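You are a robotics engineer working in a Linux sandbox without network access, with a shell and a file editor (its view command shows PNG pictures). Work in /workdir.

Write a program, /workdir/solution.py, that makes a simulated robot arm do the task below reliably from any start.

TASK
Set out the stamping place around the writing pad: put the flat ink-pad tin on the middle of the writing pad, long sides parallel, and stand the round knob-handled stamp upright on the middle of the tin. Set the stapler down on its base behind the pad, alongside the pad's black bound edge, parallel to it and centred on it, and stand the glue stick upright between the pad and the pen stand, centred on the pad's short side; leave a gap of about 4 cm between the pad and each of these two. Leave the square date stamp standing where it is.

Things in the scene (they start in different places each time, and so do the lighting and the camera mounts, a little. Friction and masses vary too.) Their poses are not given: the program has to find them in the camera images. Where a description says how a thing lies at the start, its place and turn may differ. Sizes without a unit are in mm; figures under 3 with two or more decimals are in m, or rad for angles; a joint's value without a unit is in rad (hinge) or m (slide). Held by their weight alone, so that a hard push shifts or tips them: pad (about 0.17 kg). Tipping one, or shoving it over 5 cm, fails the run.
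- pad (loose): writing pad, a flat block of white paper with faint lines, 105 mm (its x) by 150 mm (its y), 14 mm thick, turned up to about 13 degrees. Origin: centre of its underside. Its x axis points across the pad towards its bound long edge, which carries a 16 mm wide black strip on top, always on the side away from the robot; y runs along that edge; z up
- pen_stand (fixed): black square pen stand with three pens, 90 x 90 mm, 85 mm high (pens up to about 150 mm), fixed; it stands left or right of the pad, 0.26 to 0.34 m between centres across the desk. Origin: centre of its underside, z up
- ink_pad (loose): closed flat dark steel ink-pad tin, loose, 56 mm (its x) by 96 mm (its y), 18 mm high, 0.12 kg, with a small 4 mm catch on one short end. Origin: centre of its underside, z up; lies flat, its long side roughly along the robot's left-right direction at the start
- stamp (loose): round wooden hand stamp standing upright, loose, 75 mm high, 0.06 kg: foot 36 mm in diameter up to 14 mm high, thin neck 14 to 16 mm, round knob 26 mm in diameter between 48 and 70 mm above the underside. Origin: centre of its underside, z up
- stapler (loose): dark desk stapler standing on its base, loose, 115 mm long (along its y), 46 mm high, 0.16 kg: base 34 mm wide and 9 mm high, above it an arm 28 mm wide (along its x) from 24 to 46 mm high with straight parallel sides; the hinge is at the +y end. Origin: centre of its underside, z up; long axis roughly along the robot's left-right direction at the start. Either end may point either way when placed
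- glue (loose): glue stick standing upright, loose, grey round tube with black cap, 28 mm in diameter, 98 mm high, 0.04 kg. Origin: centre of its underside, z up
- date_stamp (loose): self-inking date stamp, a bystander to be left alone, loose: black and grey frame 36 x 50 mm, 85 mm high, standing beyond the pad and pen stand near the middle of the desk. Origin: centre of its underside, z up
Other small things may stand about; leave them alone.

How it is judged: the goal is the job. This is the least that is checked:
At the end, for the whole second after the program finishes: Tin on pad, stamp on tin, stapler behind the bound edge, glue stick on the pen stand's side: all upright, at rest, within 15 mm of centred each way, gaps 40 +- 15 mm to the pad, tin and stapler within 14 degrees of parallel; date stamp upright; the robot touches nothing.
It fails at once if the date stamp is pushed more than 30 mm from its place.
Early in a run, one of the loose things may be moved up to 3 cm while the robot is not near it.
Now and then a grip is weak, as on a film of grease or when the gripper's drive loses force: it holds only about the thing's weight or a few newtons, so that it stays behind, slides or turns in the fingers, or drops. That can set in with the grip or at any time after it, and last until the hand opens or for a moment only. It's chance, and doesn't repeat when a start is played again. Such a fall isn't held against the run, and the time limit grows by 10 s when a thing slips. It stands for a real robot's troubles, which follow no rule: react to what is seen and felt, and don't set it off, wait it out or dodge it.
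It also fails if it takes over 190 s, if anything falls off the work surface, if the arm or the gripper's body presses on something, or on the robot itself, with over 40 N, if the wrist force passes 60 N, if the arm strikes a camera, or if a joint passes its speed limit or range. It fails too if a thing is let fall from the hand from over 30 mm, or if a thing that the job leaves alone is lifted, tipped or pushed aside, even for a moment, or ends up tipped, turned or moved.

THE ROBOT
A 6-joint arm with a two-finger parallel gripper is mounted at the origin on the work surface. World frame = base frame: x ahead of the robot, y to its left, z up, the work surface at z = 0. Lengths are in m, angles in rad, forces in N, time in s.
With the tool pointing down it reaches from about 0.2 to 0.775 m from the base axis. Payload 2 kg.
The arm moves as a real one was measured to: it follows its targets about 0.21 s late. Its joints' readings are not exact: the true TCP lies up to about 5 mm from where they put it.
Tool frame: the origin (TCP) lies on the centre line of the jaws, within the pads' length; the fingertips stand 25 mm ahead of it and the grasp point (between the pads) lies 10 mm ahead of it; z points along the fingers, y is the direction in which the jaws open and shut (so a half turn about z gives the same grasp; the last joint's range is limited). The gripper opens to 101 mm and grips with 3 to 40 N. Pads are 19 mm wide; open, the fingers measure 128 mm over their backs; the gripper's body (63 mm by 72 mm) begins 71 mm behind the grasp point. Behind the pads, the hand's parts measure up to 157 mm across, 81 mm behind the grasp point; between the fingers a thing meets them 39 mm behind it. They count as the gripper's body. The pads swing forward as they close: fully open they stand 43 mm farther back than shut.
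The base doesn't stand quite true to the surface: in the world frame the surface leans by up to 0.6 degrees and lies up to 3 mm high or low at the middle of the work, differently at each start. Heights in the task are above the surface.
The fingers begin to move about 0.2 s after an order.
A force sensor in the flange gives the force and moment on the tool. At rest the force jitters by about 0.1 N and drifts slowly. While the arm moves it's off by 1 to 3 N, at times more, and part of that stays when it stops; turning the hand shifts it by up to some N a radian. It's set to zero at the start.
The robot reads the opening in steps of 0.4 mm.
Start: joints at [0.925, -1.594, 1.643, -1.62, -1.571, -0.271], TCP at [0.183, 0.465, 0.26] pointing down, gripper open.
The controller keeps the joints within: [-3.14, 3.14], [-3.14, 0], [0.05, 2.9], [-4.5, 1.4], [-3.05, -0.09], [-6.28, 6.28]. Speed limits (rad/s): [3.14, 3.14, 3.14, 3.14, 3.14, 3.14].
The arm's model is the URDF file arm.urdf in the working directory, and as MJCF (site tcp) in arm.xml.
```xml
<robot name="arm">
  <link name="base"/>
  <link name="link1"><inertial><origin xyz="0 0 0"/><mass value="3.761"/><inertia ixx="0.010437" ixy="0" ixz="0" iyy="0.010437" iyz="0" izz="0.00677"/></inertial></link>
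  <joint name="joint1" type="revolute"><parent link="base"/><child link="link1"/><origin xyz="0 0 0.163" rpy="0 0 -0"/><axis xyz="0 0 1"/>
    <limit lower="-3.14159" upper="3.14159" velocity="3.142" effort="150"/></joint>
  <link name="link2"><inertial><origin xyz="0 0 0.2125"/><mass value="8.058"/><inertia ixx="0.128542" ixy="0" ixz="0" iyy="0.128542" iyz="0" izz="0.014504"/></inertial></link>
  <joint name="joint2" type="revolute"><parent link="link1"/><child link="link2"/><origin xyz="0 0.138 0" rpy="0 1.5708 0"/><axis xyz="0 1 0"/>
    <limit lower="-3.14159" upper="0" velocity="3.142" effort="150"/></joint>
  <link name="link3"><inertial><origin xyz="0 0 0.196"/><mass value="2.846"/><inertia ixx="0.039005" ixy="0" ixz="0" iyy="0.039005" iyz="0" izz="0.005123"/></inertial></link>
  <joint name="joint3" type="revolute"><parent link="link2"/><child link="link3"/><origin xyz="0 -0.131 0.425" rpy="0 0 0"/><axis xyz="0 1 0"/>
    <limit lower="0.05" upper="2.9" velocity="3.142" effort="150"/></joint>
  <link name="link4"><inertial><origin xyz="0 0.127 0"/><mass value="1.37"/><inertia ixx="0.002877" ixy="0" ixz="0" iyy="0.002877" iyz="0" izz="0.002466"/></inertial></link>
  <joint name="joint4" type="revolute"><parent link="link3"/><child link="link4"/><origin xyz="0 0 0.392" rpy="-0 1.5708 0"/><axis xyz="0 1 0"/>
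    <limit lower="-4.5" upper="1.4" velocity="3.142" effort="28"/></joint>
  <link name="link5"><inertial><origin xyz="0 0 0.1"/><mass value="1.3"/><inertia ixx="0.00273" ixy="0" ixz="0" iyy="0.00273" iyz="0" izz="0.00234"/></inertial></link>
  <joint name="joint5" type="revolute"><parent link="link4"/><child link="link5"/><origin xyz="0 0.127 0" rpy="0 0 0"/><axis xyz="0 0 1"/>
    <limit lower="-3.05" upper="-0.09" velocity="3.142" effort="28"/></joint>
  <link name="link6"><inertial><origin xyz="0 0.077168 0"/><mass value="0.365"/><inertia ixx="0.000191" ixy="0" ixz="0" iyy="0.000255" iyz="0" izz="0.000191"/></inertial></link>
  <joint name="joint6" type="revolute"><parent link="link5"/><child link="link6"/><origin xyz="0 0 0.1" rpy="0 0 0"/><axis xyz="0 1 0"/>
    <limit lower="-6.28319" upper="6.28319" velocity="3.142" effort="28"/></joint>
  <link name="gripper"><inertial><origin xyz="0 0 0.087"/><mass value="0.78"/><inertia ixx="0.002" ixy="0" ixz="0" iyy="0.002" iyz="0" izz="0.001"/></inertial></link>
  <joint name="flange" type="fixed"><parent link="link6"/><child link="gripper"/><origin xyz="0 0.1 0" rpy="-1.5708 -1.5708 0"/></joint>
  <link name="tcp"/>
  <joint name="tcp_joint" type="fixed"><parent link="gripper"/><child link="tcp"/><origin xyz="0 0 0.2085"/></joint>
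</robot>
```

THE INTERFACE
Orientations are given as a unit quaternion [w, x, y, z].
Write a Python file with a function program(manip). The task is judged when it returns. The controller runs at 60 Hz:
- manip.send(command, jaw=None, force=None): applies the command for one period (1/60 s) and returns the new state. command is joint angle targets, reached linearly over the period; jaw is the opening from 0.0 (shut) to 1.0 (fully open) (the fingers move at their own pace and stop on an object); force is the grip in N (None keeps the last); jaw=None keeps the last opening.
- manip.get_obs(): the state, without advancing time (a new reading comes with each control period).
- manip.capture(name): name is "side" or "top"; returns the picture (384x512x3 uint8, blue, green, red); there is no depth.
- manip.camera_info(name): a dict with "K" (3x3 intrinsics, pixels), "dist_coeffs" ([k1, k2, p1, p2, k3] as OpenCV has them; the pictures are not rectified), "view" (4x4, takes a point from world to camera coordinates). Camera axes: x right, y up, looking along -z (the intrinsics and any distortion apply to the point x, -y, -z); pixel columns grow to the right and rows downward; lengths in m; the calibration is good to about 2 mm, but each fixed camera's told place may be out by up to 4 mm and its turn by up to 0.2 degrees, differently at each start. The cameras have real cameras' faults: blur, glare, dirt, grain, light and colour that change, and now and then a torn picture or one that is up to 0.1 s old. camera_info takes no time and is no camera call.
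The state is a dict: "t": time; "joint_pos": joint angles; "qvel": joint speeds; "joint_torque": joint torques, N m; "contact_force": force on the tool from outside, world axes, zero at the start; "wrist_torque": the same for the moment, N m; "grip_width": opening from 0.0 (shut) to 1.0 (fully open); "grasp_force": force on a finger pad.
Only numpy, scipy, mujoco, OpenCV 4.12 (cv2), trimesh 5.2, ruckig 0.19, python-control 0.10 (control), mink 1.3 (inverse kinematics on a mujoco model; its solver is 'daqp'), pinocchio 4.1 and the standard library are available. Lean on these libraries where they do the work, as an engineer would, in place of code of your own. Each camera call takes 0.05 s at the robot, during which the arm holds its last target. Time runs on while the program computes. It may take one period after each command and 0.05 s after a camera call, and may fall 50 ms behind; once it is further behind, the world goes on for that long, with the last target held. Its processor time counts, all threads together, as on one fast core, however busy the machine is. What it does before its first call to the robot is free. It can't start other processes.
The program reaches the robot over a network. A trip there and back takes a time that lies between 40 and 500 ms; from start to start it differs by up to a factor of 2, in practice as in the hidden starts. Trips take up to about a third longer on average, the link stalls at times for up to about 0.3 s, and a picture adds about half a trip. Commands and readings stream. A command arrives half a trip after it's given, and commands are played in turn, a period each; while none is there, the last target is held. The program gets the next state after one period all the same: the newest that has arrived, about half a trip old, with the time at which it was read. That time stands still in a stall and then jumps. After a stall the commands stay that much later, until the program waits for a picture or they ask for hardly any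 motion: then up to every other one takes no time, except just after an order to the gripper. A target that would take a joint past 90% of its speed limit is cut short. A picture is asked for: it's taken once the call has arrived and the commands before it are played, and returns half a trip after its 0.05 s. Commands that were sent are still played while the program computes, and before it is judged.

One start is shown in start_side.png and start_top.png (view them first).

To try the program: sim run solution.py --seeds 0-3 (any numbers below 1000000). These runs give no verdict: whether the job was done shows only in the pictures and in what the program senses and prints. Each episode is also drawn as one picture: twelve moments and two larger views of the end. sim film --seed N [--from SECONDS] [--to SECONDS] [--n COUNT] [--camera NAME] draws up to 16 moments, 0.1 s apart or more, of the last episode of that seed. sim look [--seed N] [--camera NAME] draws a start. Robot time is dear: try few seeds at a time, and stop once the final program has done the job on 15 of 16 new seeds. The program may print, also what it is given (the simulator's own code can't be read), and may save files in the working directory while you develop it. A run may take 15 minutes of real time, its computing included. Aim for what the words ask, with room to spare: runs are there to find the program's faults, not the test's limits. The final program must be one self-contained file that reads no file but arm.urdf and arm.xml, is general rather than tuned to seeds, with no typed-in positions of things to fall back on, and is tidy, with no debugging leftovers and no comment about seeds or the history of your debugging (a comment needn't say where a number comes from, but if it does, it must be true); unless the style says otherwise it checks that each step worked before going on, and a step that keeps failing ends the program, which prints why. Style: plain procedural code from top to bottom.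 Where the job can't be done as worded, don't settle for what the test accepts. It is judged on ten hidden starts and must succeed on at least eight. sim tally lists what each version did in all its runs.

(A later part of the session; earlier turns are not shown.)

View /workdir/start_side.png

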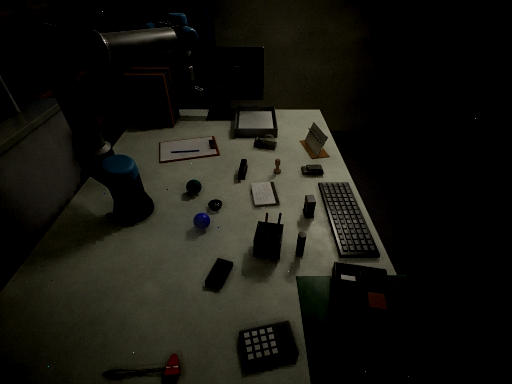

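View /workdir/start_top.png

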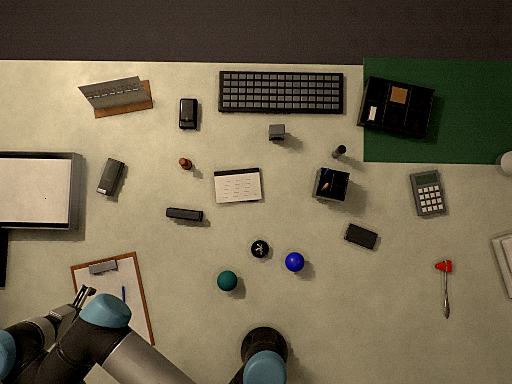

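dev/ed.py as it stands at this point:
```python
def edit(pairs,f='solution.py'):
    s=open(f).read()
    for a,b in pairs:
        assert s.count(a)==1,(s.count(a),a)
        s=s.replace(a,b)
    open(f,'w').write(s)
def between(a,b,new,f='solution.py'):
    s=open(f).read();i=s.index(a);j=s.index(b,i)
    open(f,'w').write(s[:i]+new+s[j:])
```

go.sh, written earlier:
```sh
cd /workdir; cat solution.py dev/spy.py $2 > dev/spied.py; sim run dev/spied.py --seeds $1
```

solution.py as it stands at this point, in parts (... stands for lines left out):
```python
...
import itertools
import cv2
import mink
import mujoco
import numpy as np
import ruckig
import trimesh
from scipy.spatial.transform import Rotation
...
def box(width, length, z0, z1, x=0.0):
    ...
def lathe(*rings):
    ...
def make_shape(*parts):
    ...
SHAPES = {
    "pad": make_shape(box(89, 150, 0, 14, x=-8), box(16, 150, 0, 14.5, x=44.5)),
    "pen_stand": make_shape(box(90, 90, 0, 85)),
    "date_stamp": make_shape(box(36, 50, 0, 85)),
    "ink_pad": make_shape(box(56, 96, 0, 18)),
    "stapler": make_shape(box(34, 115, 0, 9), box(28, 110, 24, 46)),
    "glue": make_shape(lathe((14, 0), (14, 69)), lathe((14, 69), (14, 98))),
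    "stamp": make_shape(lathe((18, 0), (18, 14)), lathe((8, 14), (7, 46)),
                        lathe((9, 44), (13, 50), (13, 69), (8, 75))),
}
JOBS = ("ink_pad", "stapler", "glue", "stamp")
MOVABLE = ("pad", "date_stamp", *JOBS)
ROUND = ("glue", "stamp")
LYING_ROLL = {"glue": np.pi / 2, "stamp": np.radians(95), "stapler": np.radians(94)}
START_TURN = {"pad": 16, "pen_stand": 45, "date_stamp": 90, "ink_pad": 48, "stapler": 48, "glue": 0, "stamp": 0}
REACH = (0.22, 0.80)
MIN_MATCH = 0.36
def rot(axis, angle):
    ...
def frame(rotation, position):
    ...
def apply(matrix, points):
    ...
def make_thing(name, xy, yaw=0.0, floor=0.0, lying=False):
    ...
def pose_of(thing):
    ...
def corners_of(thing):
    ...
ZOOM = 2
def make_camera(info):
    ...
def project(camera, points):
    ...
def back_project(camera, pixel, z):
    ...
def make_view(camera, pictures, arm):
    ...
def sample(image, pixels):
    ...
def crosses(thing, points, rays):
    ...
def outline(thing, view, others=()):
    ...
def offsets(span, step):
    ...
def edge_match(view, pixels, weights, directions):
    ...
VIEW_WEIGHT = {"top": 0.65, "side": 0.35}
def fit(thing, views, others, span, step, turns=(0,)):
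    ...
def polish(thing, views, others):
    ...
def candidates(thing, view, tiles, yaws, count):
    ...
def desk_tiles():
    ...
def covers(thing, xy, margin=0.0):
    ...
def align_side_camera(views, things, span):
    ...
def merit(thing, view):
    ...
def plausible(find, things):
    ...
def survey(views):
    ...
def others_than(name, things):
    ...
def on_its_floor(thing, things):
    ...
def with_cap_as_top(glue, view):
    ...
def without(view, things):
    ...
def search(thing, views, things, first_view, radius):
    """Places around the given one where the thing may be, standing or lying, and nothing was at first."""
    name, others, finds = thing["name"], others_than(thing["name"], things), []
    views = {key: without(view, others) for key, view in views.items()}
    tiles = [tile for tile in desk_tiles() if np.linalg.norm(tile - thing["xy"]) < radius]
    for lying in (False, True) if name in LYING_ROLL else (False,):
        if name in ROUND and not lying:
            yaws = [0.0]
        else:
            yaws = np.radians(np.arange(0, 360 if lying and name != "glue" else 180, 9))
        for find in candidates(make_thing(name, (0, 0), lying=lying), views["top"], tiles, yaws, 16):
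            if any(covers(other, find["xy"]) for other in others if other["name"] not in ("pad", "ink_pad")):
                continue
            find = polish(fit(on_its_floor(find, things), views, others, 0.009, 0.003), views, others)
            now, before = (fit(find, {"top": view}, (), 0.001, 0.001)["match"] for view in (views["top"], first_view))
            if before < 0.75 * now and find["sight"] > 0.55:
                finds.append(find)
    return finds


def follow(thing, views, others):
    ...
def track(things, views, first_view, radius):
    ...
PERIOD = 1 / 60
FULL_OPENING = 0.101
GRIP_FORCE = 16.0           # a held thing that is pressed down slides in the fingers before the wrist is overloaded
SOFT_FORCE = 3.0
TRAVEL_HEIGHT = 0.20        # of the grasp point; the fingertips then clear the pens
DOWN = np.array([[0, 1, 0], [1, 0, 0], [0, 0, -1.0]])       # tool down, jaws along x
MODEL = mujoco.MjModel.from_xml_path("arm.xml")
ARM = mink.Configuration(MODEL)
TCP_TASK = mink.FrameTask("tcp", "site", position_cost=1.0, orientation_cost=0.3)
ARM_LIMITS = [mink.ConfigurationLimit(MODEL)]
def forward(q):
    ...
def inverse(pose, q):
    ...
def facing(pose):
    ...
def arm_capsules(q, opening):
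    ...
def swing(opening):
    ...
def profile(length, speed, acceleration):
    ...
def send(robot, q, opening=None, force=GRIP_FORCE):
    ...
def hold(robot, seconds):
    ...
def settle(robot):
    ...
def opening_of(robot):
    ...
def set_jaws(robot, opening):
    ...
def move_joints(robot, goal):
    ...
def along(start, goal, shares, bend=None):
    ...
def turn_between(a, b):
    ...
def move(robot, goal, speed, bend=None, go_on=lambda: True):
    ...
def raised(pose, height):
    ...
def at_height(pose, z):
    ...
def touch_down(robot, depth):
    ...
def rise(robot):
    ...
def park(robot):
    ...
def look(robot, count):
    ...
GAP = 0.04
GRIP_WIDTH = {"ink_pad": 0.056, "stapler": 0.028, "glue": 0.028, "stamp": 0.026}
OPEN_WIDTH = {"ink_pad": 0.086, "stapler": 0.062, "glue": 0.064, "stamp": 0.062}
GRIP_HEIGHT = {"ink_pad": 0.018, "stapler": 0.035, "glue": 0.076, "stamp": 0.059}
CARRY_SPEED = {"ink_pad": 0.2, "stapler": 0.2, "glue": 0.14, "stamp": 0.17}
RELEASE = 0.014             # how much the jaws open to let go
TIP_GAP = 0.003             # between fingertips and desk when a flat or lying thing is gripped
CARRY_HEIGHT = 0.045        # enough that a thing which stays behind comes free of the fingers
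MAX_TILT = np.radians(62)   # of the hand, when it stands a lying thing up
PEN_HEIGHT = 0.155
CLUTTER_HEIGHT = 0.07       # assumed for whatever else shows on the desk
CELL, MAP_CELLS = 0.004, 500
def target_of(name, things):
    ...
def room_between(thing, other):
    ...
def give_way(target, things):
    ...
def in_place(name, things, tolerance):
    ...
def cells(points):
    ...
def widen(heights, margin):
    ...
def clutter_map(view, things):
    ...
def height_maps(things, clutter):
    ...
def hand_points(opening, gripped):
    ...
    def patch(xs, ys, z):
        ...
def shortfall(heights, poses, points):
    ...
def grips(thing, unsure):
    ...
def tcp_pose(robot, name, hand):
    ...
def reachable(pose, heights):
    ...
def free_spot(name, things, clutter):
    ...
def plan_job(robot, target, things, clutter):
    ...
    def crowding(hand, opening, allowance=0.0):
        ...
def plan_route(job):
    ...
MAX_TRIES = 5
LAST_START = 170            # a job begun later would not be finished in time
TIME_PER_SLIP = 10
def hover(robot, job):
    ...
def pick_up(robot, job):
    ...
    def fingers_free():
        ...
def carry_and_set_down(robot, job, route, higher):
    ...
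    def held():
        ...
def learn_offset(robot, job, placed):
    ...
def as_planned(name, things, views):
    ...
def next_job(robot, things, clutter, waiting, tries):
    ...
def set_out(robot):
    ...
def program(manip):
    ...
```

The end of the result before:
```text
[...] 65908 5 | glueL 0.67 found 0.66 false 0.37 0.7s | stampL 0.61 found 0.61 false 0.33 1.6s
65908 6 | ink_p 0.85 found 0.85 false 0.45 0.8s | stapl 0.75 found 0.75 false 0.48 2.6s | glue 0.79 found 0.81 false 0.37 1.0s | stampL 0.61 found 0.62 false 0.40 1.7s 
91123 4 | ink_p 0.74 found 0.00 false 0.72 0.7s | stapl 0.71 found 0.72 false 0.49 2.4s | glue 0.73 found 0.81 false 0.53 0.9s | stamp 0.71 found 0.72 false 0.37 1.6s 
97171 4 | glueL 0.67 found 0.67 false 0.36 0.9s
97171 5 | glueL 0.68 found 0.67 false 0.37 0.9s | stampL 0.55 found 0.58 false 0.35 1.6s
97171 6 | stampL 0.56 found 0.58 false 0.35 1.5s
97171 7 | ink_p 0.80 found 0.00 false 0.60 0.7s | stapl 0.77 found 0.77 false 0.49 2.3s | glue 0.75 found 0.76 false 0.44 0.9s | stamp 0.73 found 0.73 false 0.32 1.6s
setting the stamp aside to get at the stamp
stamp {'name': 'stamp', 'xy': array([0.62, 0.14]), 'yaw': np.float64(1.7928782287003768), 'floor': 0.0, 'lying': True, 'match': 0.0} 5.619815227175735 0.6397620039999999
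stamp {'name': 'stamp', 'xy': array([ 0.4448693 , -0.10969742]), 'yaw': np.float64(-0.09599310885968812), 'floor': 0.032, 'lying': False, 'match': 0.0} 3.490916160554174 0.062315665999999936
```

```bash
cd /workdir; python - <<'E'
import sys;sys.path.insert(0,'dev')
from ed import *
edit([('''            if any(covers(other, find["xy"]) for other in others if other["name"] not in ("pad", "ink_pad")):
                continue
''','')])
E
OMP_NUM_THREADS=1 OPENBLAS_NUM_THREADS=1 python dev/ts.py | grep ink_p
cat > dev/low.py <<'E'
_pu2=pick_up
def pick_up(robot,job):
    if job['by_touch']: return _pu2(robot,job)
    return _pu2(robot,dict(job,pick=raised(job['pick'],{'glue':.02,'stamp':.015,'stapler':.014}[job['name']])))
E
cat > dev/drop.py <<'E'
_cs=carry_and_set_down;_seen=set()
def carry_and_set_down(robot,job,route,higher):
    n=job['name']
    if n in _seen or n not in [('ink_pad','glue'),('stapler','stamp')][_R['id']%2]: return _cs(robot,job,route,higher)
    _seen.add(n);rng=np.random.default_rng(_R['id']+len(_seen))
    z,bend=route;a,b=at_height(job['pick'],z),at_height(job['entry'],z)
    S=np.linspace(0,1,60);P=along(a,b,S,bend);d=np.linalg.norm(P[:,:2,3]-b[:2,3],axis=1)
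    k=np.argmin(abs(d-{'ink_pad':.085,'stamp':.13}.get(n,.08)));k0=max(0,np.argmin(abs(d-d[k]-.03)))
    move(robot,tcp_pose(robot,n,a),.15);move(robot,tcp_pose(robot,n,P[k0]),.2,bend=a[:3,3]+(np.array([*bend[:2],z])-a[:3,3])*S[k0])
    h=GRIP_HEIGHT[n]+.025;move(robot,tcp_pose(robot,n,at_height(P[k0],h)),.1);settle(robot)
    send(robot,robot['q'],GRIP_WIDTH[n]+.03);move(robot,tcp_pose(robot,n,at_height(P[min(59,np.argmin(abs(d-d[k]+.02)))],h)),.3);print('DROPPED',n)
    return False
E
bash dev/go.sh 9-10 dev/low.py; bash dev/go.sh 11-14 dev/drop.py
```

```text
1695 7 | ink_p 0.74 found 0.82 false 0.66 0.7s | stapl 0.79 found 0.79 false 0.50 2.3s | glue 0.64 found 0.68 false 0.35 1.0s | stamp 0.74 found 0.76 false 0.40 1.7s 
23820 5 | ink_p 0.59 found 0.67 false 0.55 0.7s | stapl 0.64 found 0.64 false 0.45 2.2s | glue 0.68 found 0.77 false 0.61 0.9s | stamp 0.77 found 0.78 false 0.33 1.6s 
26765 4 | ink_p 0.78 found 0.79 false 0.66 0.7s | stapl 0.79 found 0.79 false 0.56 2.3s | glue 0.81 found 0.81 false 0.60 1.0s | stamp 0.69 found 0.69 false 0.38 1.6s 
28527 4 | ink_p 0.82 found 0.82 false 0.55 0.7s | stapl 0.72 found 0.71 false 0.43 2.2s | glue 0.81 found 0.84 false 0.33 0.9s | stamp 0.60 found 0.62 false 0.28 1.6s 
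44429 6 | ink_p 0.62 found 0.65 false 0.43 0.7s | stapl 0.74 found 0.75 false 0.48 2.4s | glue 0.62 found 0.64 false 0.35 1.0s | stamp 0.53 found 0.52 false 0.22 1.7s 
58669 7 | ink_p 0.78 found 0.83 false 0.59 0.8s | stapl 0.77 found 0.77 false 0.49 2.1s | glue 0.78 found 0.83 false 0.38 0.9s | stamp 0.71 found 0.72 false 0.35 1.6s 
65908 6 | ink_p 0.85 found 0.85 false 0.45 0.8s | stapl 0.75 found 0.75 false 0.48 2.6s | glue 0.79 found 0.81 false 0.37 0.9s | stampL 0.61 found 0.62 false 0.49 1.6s 
91123 4 | ink_p 0.74 found 0.81 false 0.72 0.8s | stapl 0.71 found 0.72 false 0.49 2.2s | glue 0.73 found 0.81 false 0.53 0.9s | stamp 0.71 found 0.72 false 0.37 1.6s 
97171 7 | ink_p 0.80 found 0.82 false 0.60 0.7s | stapl 0.77 found 0.77 false 0.49 2.3s | glue 0.75 found 0.76 false 0.44 0.9s | stamp 0.73 found 0.73 false 0.32 1.7s
seed 9: ran (94.4 s, 6.01 s of it while the program computed)
  peaks (forces smoothed over 0.04 s; joint_speed as a share of its limit): {'wrist_N': 44.3, 'joint_speed': 0.44}
  printed:
    id 20985
       0.2 pad [ 560. -175.] 0.78 | ink_p [-136.  519.] -21 m0.79 | stapl [-314.  -73.] -8 m0.79 | glue [147. 258.] 0 m0.72 | stamp [ 161. -648.] 0 m0.65
       8.3 look 1 ink_pad m0.77 s0.37
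    something may have moved; looking again before gripping the ink_pad
      11.4 pad [ 546. -155.] 0.81 | ink_p [-124.  498.] -21 m0.78 | stapl [-302.  -94.] -9 m0.80 | glue [159. 237.] 0 m0.72 | stamp [ 162. -648.] 0 m0.66
      36.5 pad [ 546. -155.] 0.76 | ink_p [4. 1.] -1 m0.70 | stapl [-302.  -94.] -9 m0.80 | glue [158. 237.] 0 m0.73 | stamp [  33. -150.] 0 m0.66
             ink_pad c0.1 h52 11.9/24 [w55.5 f18] 7.7/23 offset [2.9 1.1] desk 0.1
      54.6 pad [ 546. -155.] 0.76 | ink_p [3. 1.] -1 m0.62 | stapl [3. 0.] 0 m0.71 | glue [158. 237.] 0 m0.73 | stamp [  34. -151.] 0 m0.66
             stapler c0.0 h52 [w27.4 f16] offset [4.5 1.5] desk 0.1
      75.2 pad [ 546. -155.] 0.72 | ink_p [3. 1.] -1 m0.61 | stapl [3. 0.] 1 m0.70 | glue [3. 2.] 0 m0.68 | stamp [  34. -152.] 0 m0.65
             glue c1.3 h105 [w27.4 f15] offset [4.5 1.6] desk 0.1
      91.3 pad [ 546. -155.] 0.70 | ink_p [6. 2.] 0 m0.62 | stapl [ 3. -1.] 0 m0.70 | glue [5. 2.] 0 m0.68 | stamp [-2. -0.] 0 m0.66
             stamp c0.8 h61 [w24.6 f15] offset [4.9 2. ] desk 0.1
    all four things are in place
seed 10: ran (83.14 s, 5.66 s of it while the program computed)
  peaks (forces smoothed over 0.04 s; joint_speed as a share of its limit): {'wrist_N': 45.08, 'joint_speed': 0.43}
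  printed:
    id 60793
       0.2 pad [517.  64.] 0.73 | ink_p [ 10. 174.] 6 m0.74 | stapl [  80. -262.] 22 m0.72 | glue [-74. 328.] 0 m0.73 | stamp [ -37. -573.] 0 m0.70
      27.2 pad [516.  64.] 0.71 | ink_p [-0. -0.] -2 m0.71 | stapl [  77. -265.] 22 m0.72 | glue [-86. 340.] 0 m0.74 | stamp [ -31. -398.] 0 m0.70
             ink_pad c1.0 h52 8.7/24 [w55.5 f18] 5.2/16 offset [-1.1  0.2] desk 3.3
      44.4 pad [517.  64.] 0.71 | ink_p [-1. -0.] -1 m0.71 | stapl [-1.  0.] 1 m0.72 | glue [-90. 339.] 0 m0.74 | stamp [ -25. -399.] 0 m0.71
             stapler c2.7 h52 [w27.4 f16] offset [-1.3 -0.3] desk 3.3
      62.3 pad [517.  64.] 0.70 | ink_p [-1. -0.] -1 m0.70 | stapl [-1.  0.] 1 m0.73 | glue [3. 1.] 0 m0.66 | stamp [ -25. -399.] 0 m0.70
             glue c1.3 h52 [w27.4 f14] offset [-0.9  1.6] desk 3.3
      80.0 pad [517.  64.] 0.69 | ink_p [-1. -0.] -1 m0.66 | stapl [-1.  0.] 1 m0.73 | glue [3. 1.] 0 m0.65 | stamp [-3. -0.] 0 m0.78
             stamp c1.6 h61 [w24.2 f14] offset [-1.9  2.4] desk 3.3
    all four things are in place
seed 9 drawn, picture: /workdir/pics/film_50_9.png
seed 10 drawn, picture: /workdir/pics/film_50_10.png
2 run
seed 11: stopped at 190.01 s: out of time (190.01 s, 10.0 s of it while the program computed)
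  peaks (forces smoothed over 0.04 s; joint_speed as a share of its limit): {'wrist_N': 19.95, 'joint_speed': 0.44}
  printed:
    id 22074
       0.2 pad [577. 140.] 0.56 | ink_p [ -71. -438.] 37 m0.78 | stapl [-116.  175.] 42 m0.51 | glue [-255.  356.] 0 m0.71 | stamp [233.  41.] 0 m0.75
      11.0 look 1 ink_pad m0.39 s0.40
    something may have moved; looking again before gripping the ink_pad
      14.0 pad [577. 140.] 0.49 | ink_p [ -61. -457.] 37 m0.80 | stapl [-116.  175.] 42 m0.54 | glue [-255.  357.] 0 m0.75 | stamp [223.  59.] 0 m0.74
    DROPPED ink_pad
    the ink_pad slipped out of the hand
      34.2 pad [577. 139.] 0.55 | ink_p [ -46. -113.] 9 m0.67 | stapl [-114.  176.] 41 m0.54 | glue [-252.  361.] 0 m0.74 | stamp [ 203. -286.] 0 m0.74
      53.6 pad [577. 139.] 0.48 | ink_p [ -47. -114.] 10 m0.65 | stapl [-7. -3.] 0 m0.68 | glue [-252.  361.] 0 m0.75 | stamp [ 203. -284.] 0 m0.74
             stapler c0.3 h45 [w27.8 f17] 4.0/17 offset [-5.3  2.3] desk -1.0
      57.7 look 6 ink_pad m0.36 s0.35
    something may have moved; looking again before gripping the ink_pad
      60.8 pad [577. 139.] 0.53 | ink_p [ -47. -114.] 10 m0.65 | stapl [-8. -3.] 0 m0.70 | glue [-252.  361.] 0 m0.72 | stamp [ 203. -284.] 0 m0.75
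      83.1 pad [578. 140.] 0.58 | ink_p [-2.  0.] 1 m0.63 | stapl [-8. -4.] 0 m0.68 | glue [-253.  360.] 0 m0.75 | stamp [ 158. -400.] 0 m0.74
             ink_pad c0.0 h52 10.4/20 [w55.9 f18] 4.5/15 offset [-5.9  2.8] desk -1.0
    DROPPED glue
    the glue slipped out of the hand
      97.7 pad [578. 141.] 0.48 | ink_p [-2. -1.] 2 m0.62 | stapl [-8. -3.] 1 m0.68 | glue(LYING) [-135.   85.] 0 m0.58 | stamp [ 164. -397.] 0 m0.74
     122.2 pad [578. 140.] 0.51 | ink_p [-2.  0.] 1 m0.64 | stapl [-8. -4.] 0 m0.69 | glue(LYING) [-136.   88.] 0 m0.61 | stamp [-3. -1.] 0 m0.69
             stamp c1.2 h61 [w25.4 f15] 9.6/21 offset [-6.3  0.9] desk -1.0
     139.7 pad [578. 141.] 0.51 | ink_p [-2. -1.] 2 m0.64 | stapl [-2. -0.] 1 m0.67 | glue(LYING) [-135.   86.] 0 m0.61 | stamp [-3. -1.] 0 m0.68
             stapler c0.0 h45 [w27.8 f17] 2.7/12 offset [-7.1  1.3] desk -1.0
    setting the glue aside to get at the glue
     167.9 pad [578. 141.] 0.52 | ink_p [-2. -1.] 2 m0.64 | stapl [-2.  0.] 1 m0.67 | glue(LYING) [-158.  195.] 0 m0.61 | stamp [-3. -1.] 0 m0.68
             glue c2.3 h45 11.3/20 [w27.4 f14] 10.6/28 offset [-7.1  1.3] desk -1.0
seed 12: ran (142.24 s, 7.73 s of it while the program computed)
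  peaks (forces smoothed over 0.04 s; joint_speed as a share of its limit): {'wrist_N': 22.7, 'joint_speed': 0.44}
  printed:
    id 88840
       0.2 pad [ 435. -150.] 0.83 | ink_p [-151.  496.] -6 m0.78 | stapl [-45. 411.] 24 m0.69 | glue [ 233. -255.] 0 m0.68 | stamp [ 259. -633.] 0 m0.75
       9.6 look 1 ink_pad m0.79 s0.34
    something may have moved; looking again before gripping the ink_pad
      12.9 pad [ 435. -150.] 0.83 | ink_p [-151.  496.] -6 m0.77 | stapl [-45. 411.] 24 m0.71 | glue [ 233. -255.] 0 m0.67 | stamp [ 278. -621.] 0 m0.72
    DROPPED ink_pad
    the ink_pad slipped out of the hand
      34.4 pad [ 435. -150.] 0.83 | ink_p [-81.  77.] -3 m0.73 | stapl [-44. 411.] 24 m0.72 | glue [ 234. -255.] 0 m0.67 | stamp [ 208. -202.] 0 m0.71
    DROPPED glue
    the glue slipped out of the hand
      49.2 pad [ 435. -150.] 0.83 | ink_p [-82.  77.] -3 m0.74 | stapl [-45. 411.] 24 m0.72 | glue [ 75. -82.] 0 m0.77 | stamp [ 207. -202.] 0 m0.70
      67.9 pad [ 435. -150.] 0.85 | ink_p [-82.  77.] -3 m0.76 | stapl [-45. 411.] 24 m0.70 | glue [1. 0.] 0 m0.88 | stamp [ 208. -202.] 0 m0.70
             glue c1.7 h45 [w27.4 f15] 5.2/14 offset [1.1 0.1] desk 0.2
      96.5 pad [ 435. -150.] 0.82 | ink_p [-1. -0.] 0 m0.83 | stapl [-45. 411.] 24 m0.70 | glue [1. 0.] 0 m0.88 | stamp [ 128. -125.] 0 m0.71
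             ink_pad c5.4 h90 22.8/34 [w55.9 f15] 1.7/16 offset [0.4 0.9] desk 0.2
     116.5 pad [ 435. -150.] 0.80 | ink_p [-1. -0.] 0 m0.83 | stapl [-45. 411.] 24 m0.72 | glue [1. 0.] 0 m0.88 | stamp [2. 2.] 0 m0.64
             stamp c1.4 h61 [w25.8 f14] 6.6/16 offset [0.6 2.7] desk 0.2
     138.4 pad [ 435. -150.] 0.78 | ink_p [-0. -0.] 0 m0.82 | stapl [1. 2.] 1 m0.77 | glue [2. 0.] 0 m0.88 | stamp [2. 2.] 0 m0.65
             stapler c17.3 h90 [w29.0 f15] 5.3/21 offset [1.2 2.6] desk 0.2
    all four things are in place
seed 13: ran (132.13 s, 9.22 s of it while the program computed)
  peaks (forces smoothed over 0.04 s; joint_speed as a share of its limit): {'wrist_N': 14.38, 'joint_speed': 0.44}
  printed:
    id 58558
       0.2 pad [ 434. -177.] 0.75 | ink_p [-61. 580.] -9 m0.80 | stapl [ 52. 466.] -23 m0.73 | glue [  83. -233.] 0 m0.80 | stamp [  19. -743.] 0 m0.76
    DROPPED ink_pad
    the ink_pad slipped out of the hand
      26.4 pad [ 434. -177.] 0.74 | ink_p [80. 85.] -1 m0.74 | stapl [ 54. 464.] -22 m0.75 | glue [  99. -251.] 0 m0.82 | stamp [-123. -249.] 0 m0.76
    DROPPED glue
    the glue slipped out of the hand
      40.0 pad [ 434. -177.] 0.62 | ink_p [80. 85.] -1 m0.70 | stapl [ 54. 465.] -22 m0.76 | glue [  42. -104.] 0 m0.53 | stamp [-123. -248.] 0 m0.76
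      57.9 pad [ 434. -177.] 0.70 | ink_p [80. 85.] -1 m0.72 | stapl [ 54. 464.] -22 m0.75 | glue [-3.  0.] 0 m0.84 | stamp [-123. -248.] 0 m0.76
             glue c1.7 h38 [w28.6 f13] 2.2/14 offset [-2.8  0.3] desk 2.9
      61.9 look 7 ink_pad m0.51 s0.35
    something may have moved; looking again before gripping the ink_pad
      65.1 pad [ 434. -177.] 0.71 | ink_p [80. 85.] -1 m0.71 | stapl [ 53. 464.] -22 m0.75 | glue [-3.  0.] 0 m0.84 | stamp [-123. -249.] 0 m0.77
      87.2 pad [ 434. -177.] 0.73 | ink_p [ 3. -1.] 0 m0.81 | stapl [ 54. 465.] -22 m0.75 | glue [-3.  0.] 0 m0.83 | stamp [ -46. -163.] 0 m0.76
             ink_pad c1.8 h52 11.8/20 [w55.5 f18] 3.8/16 offset [-1.   0.1] desk 2.9
     108.7 pad [ 434. -177.] 0.73 | ink_p [ 3. -1.] 0 m0.81 | stapl [3. 0.] 1 m0.76 | glue [-3.  0.] 0 m0.83 | stamp [ -46. -163.] 0 m0.75
             stapler c2.1 h45 [w27.8 f17] 8.7/22 offset [0.1 0.4] desk 2.9
     127.4 pad [ 434. -177.] 0.73 | ink_p [ 3. -1.] 0 m0.81 | stapl [3. 0.] 1 m0.77 | glue [-3.  0.] 0 m0.83 | stamp [-0.  2.] 0 m0.57
             stamp c1.3 h61 [w25.4 f15] 4.8/16 offset [0.4 2. ] desk 2.9
    all four things are in place
seed 14: ran (115.53 s, 10.19 s of it while the program computed)
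  peaks (forces smoothed over 0.04 s; joint_speed as a share of its limit): {'wrist_N': 40.08, 'joint_speed': 0.44}
  printed:
    id 66579
       0.2 pad [ 569. -162.] 0.69 | ink_p [ 27. 590.] -17 m0.63 | stapl [-351. -263.] -10 m0.81 | glue [  51. -261.] 0 m0.75 | stamp [ 100. -139.] 0 m0.69
      10.0 look 1 ink_pad m0.52 s0.35
    something may have moved; looking again before gripping the ink_pad
      13.2 pad [ 569. -162.] 0.69 | ink_p [ 27. 589.] -17 m0.65 | stapl [-351. -263.] -10 m0.81 | glue [  38. -253.] 0 m0.71 | stamp [ 100. -138.] 0 m0.69
      39.9 pad [ 569. -162.] 0.71 | ink_p [-0.  3.] 0 m0.76 | stapl [-351. -262.] -10 m0.81 | glue [  38. -253.] 0 m0.72 | stamp [127. 449.] 0 m0.69
             ink_pad c0.0 h90 11.7/24 [w55.5 f19] 6.8/25 offset [-0.9  0.4] desk 0.3
    DROPPED stapler
    the stapler slipped out of the hand
      55.9 pad [ 570. -162.] 0.70 | ink_p [-1.  2.] -1 m0.76 | stapl(LYING) [ -8. -25.] 8 m0.49 | glue [  35. -254.] 0 m0.71 | stamp [133. 447.] 0 m0.69
    the stapler lies on its side, and this hand can't right it
      77.9 pad [ 569. -162.] 0.70 | ink_p [-0.  3.] -1 m0.76 | stapl(LYING) [ -7. -25.] 8 m0.50 | glue [-4.  5.] 0 m0.78 | stamp [133. 447.] 0 m0.69
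             glue c1.3 h52 [w27.4 f15] 7.2/18 offset [-1.9  5.6] desk 0.3
    the stapler lies on its side, and this hand can't right it
    DROPPED stamp
    the stamp slipped out of the hand
      93.5 pad [ 569. -162.] 0.72 | ink_p [-0.  2.] 0 m0.76 | stapl(LYING) [ -7. -24.] 8 m0.50 | glue [-6.  5.] 0 m0.78 | stamp [-75. 134.] 0 m0.77
    the stapler lies on its side, and this hand can't right it
     112.3 pad [ 569. -162.] 0.69 | ink_p [-1.  1.] -1 m0.76 | stapl(LYING) [ -7. -25.] 8 m0.49 | glue [-4.  5.] 0 m0.78 | stamp [2. 1.] 0 m0.74
             stamp c1.1 h61 [w25.0 f15] 3.4/15 offset [-1.9  5.6] desk 0.3
    the stapler lies on its side, and this hand can't right it
    stopped: no room, reach or tries left for: stapler
seed 11 drawn, picture: /workdir/pics/film_54_11.png
seed 12 drawn, picture: /workdir/pics/film_54_12.png
seed 13 drawn, picture: /workdir/pics/film_54_13.png
seed 14 drawn, picture: /workdir/pics/film_54_14.png
4 run
```

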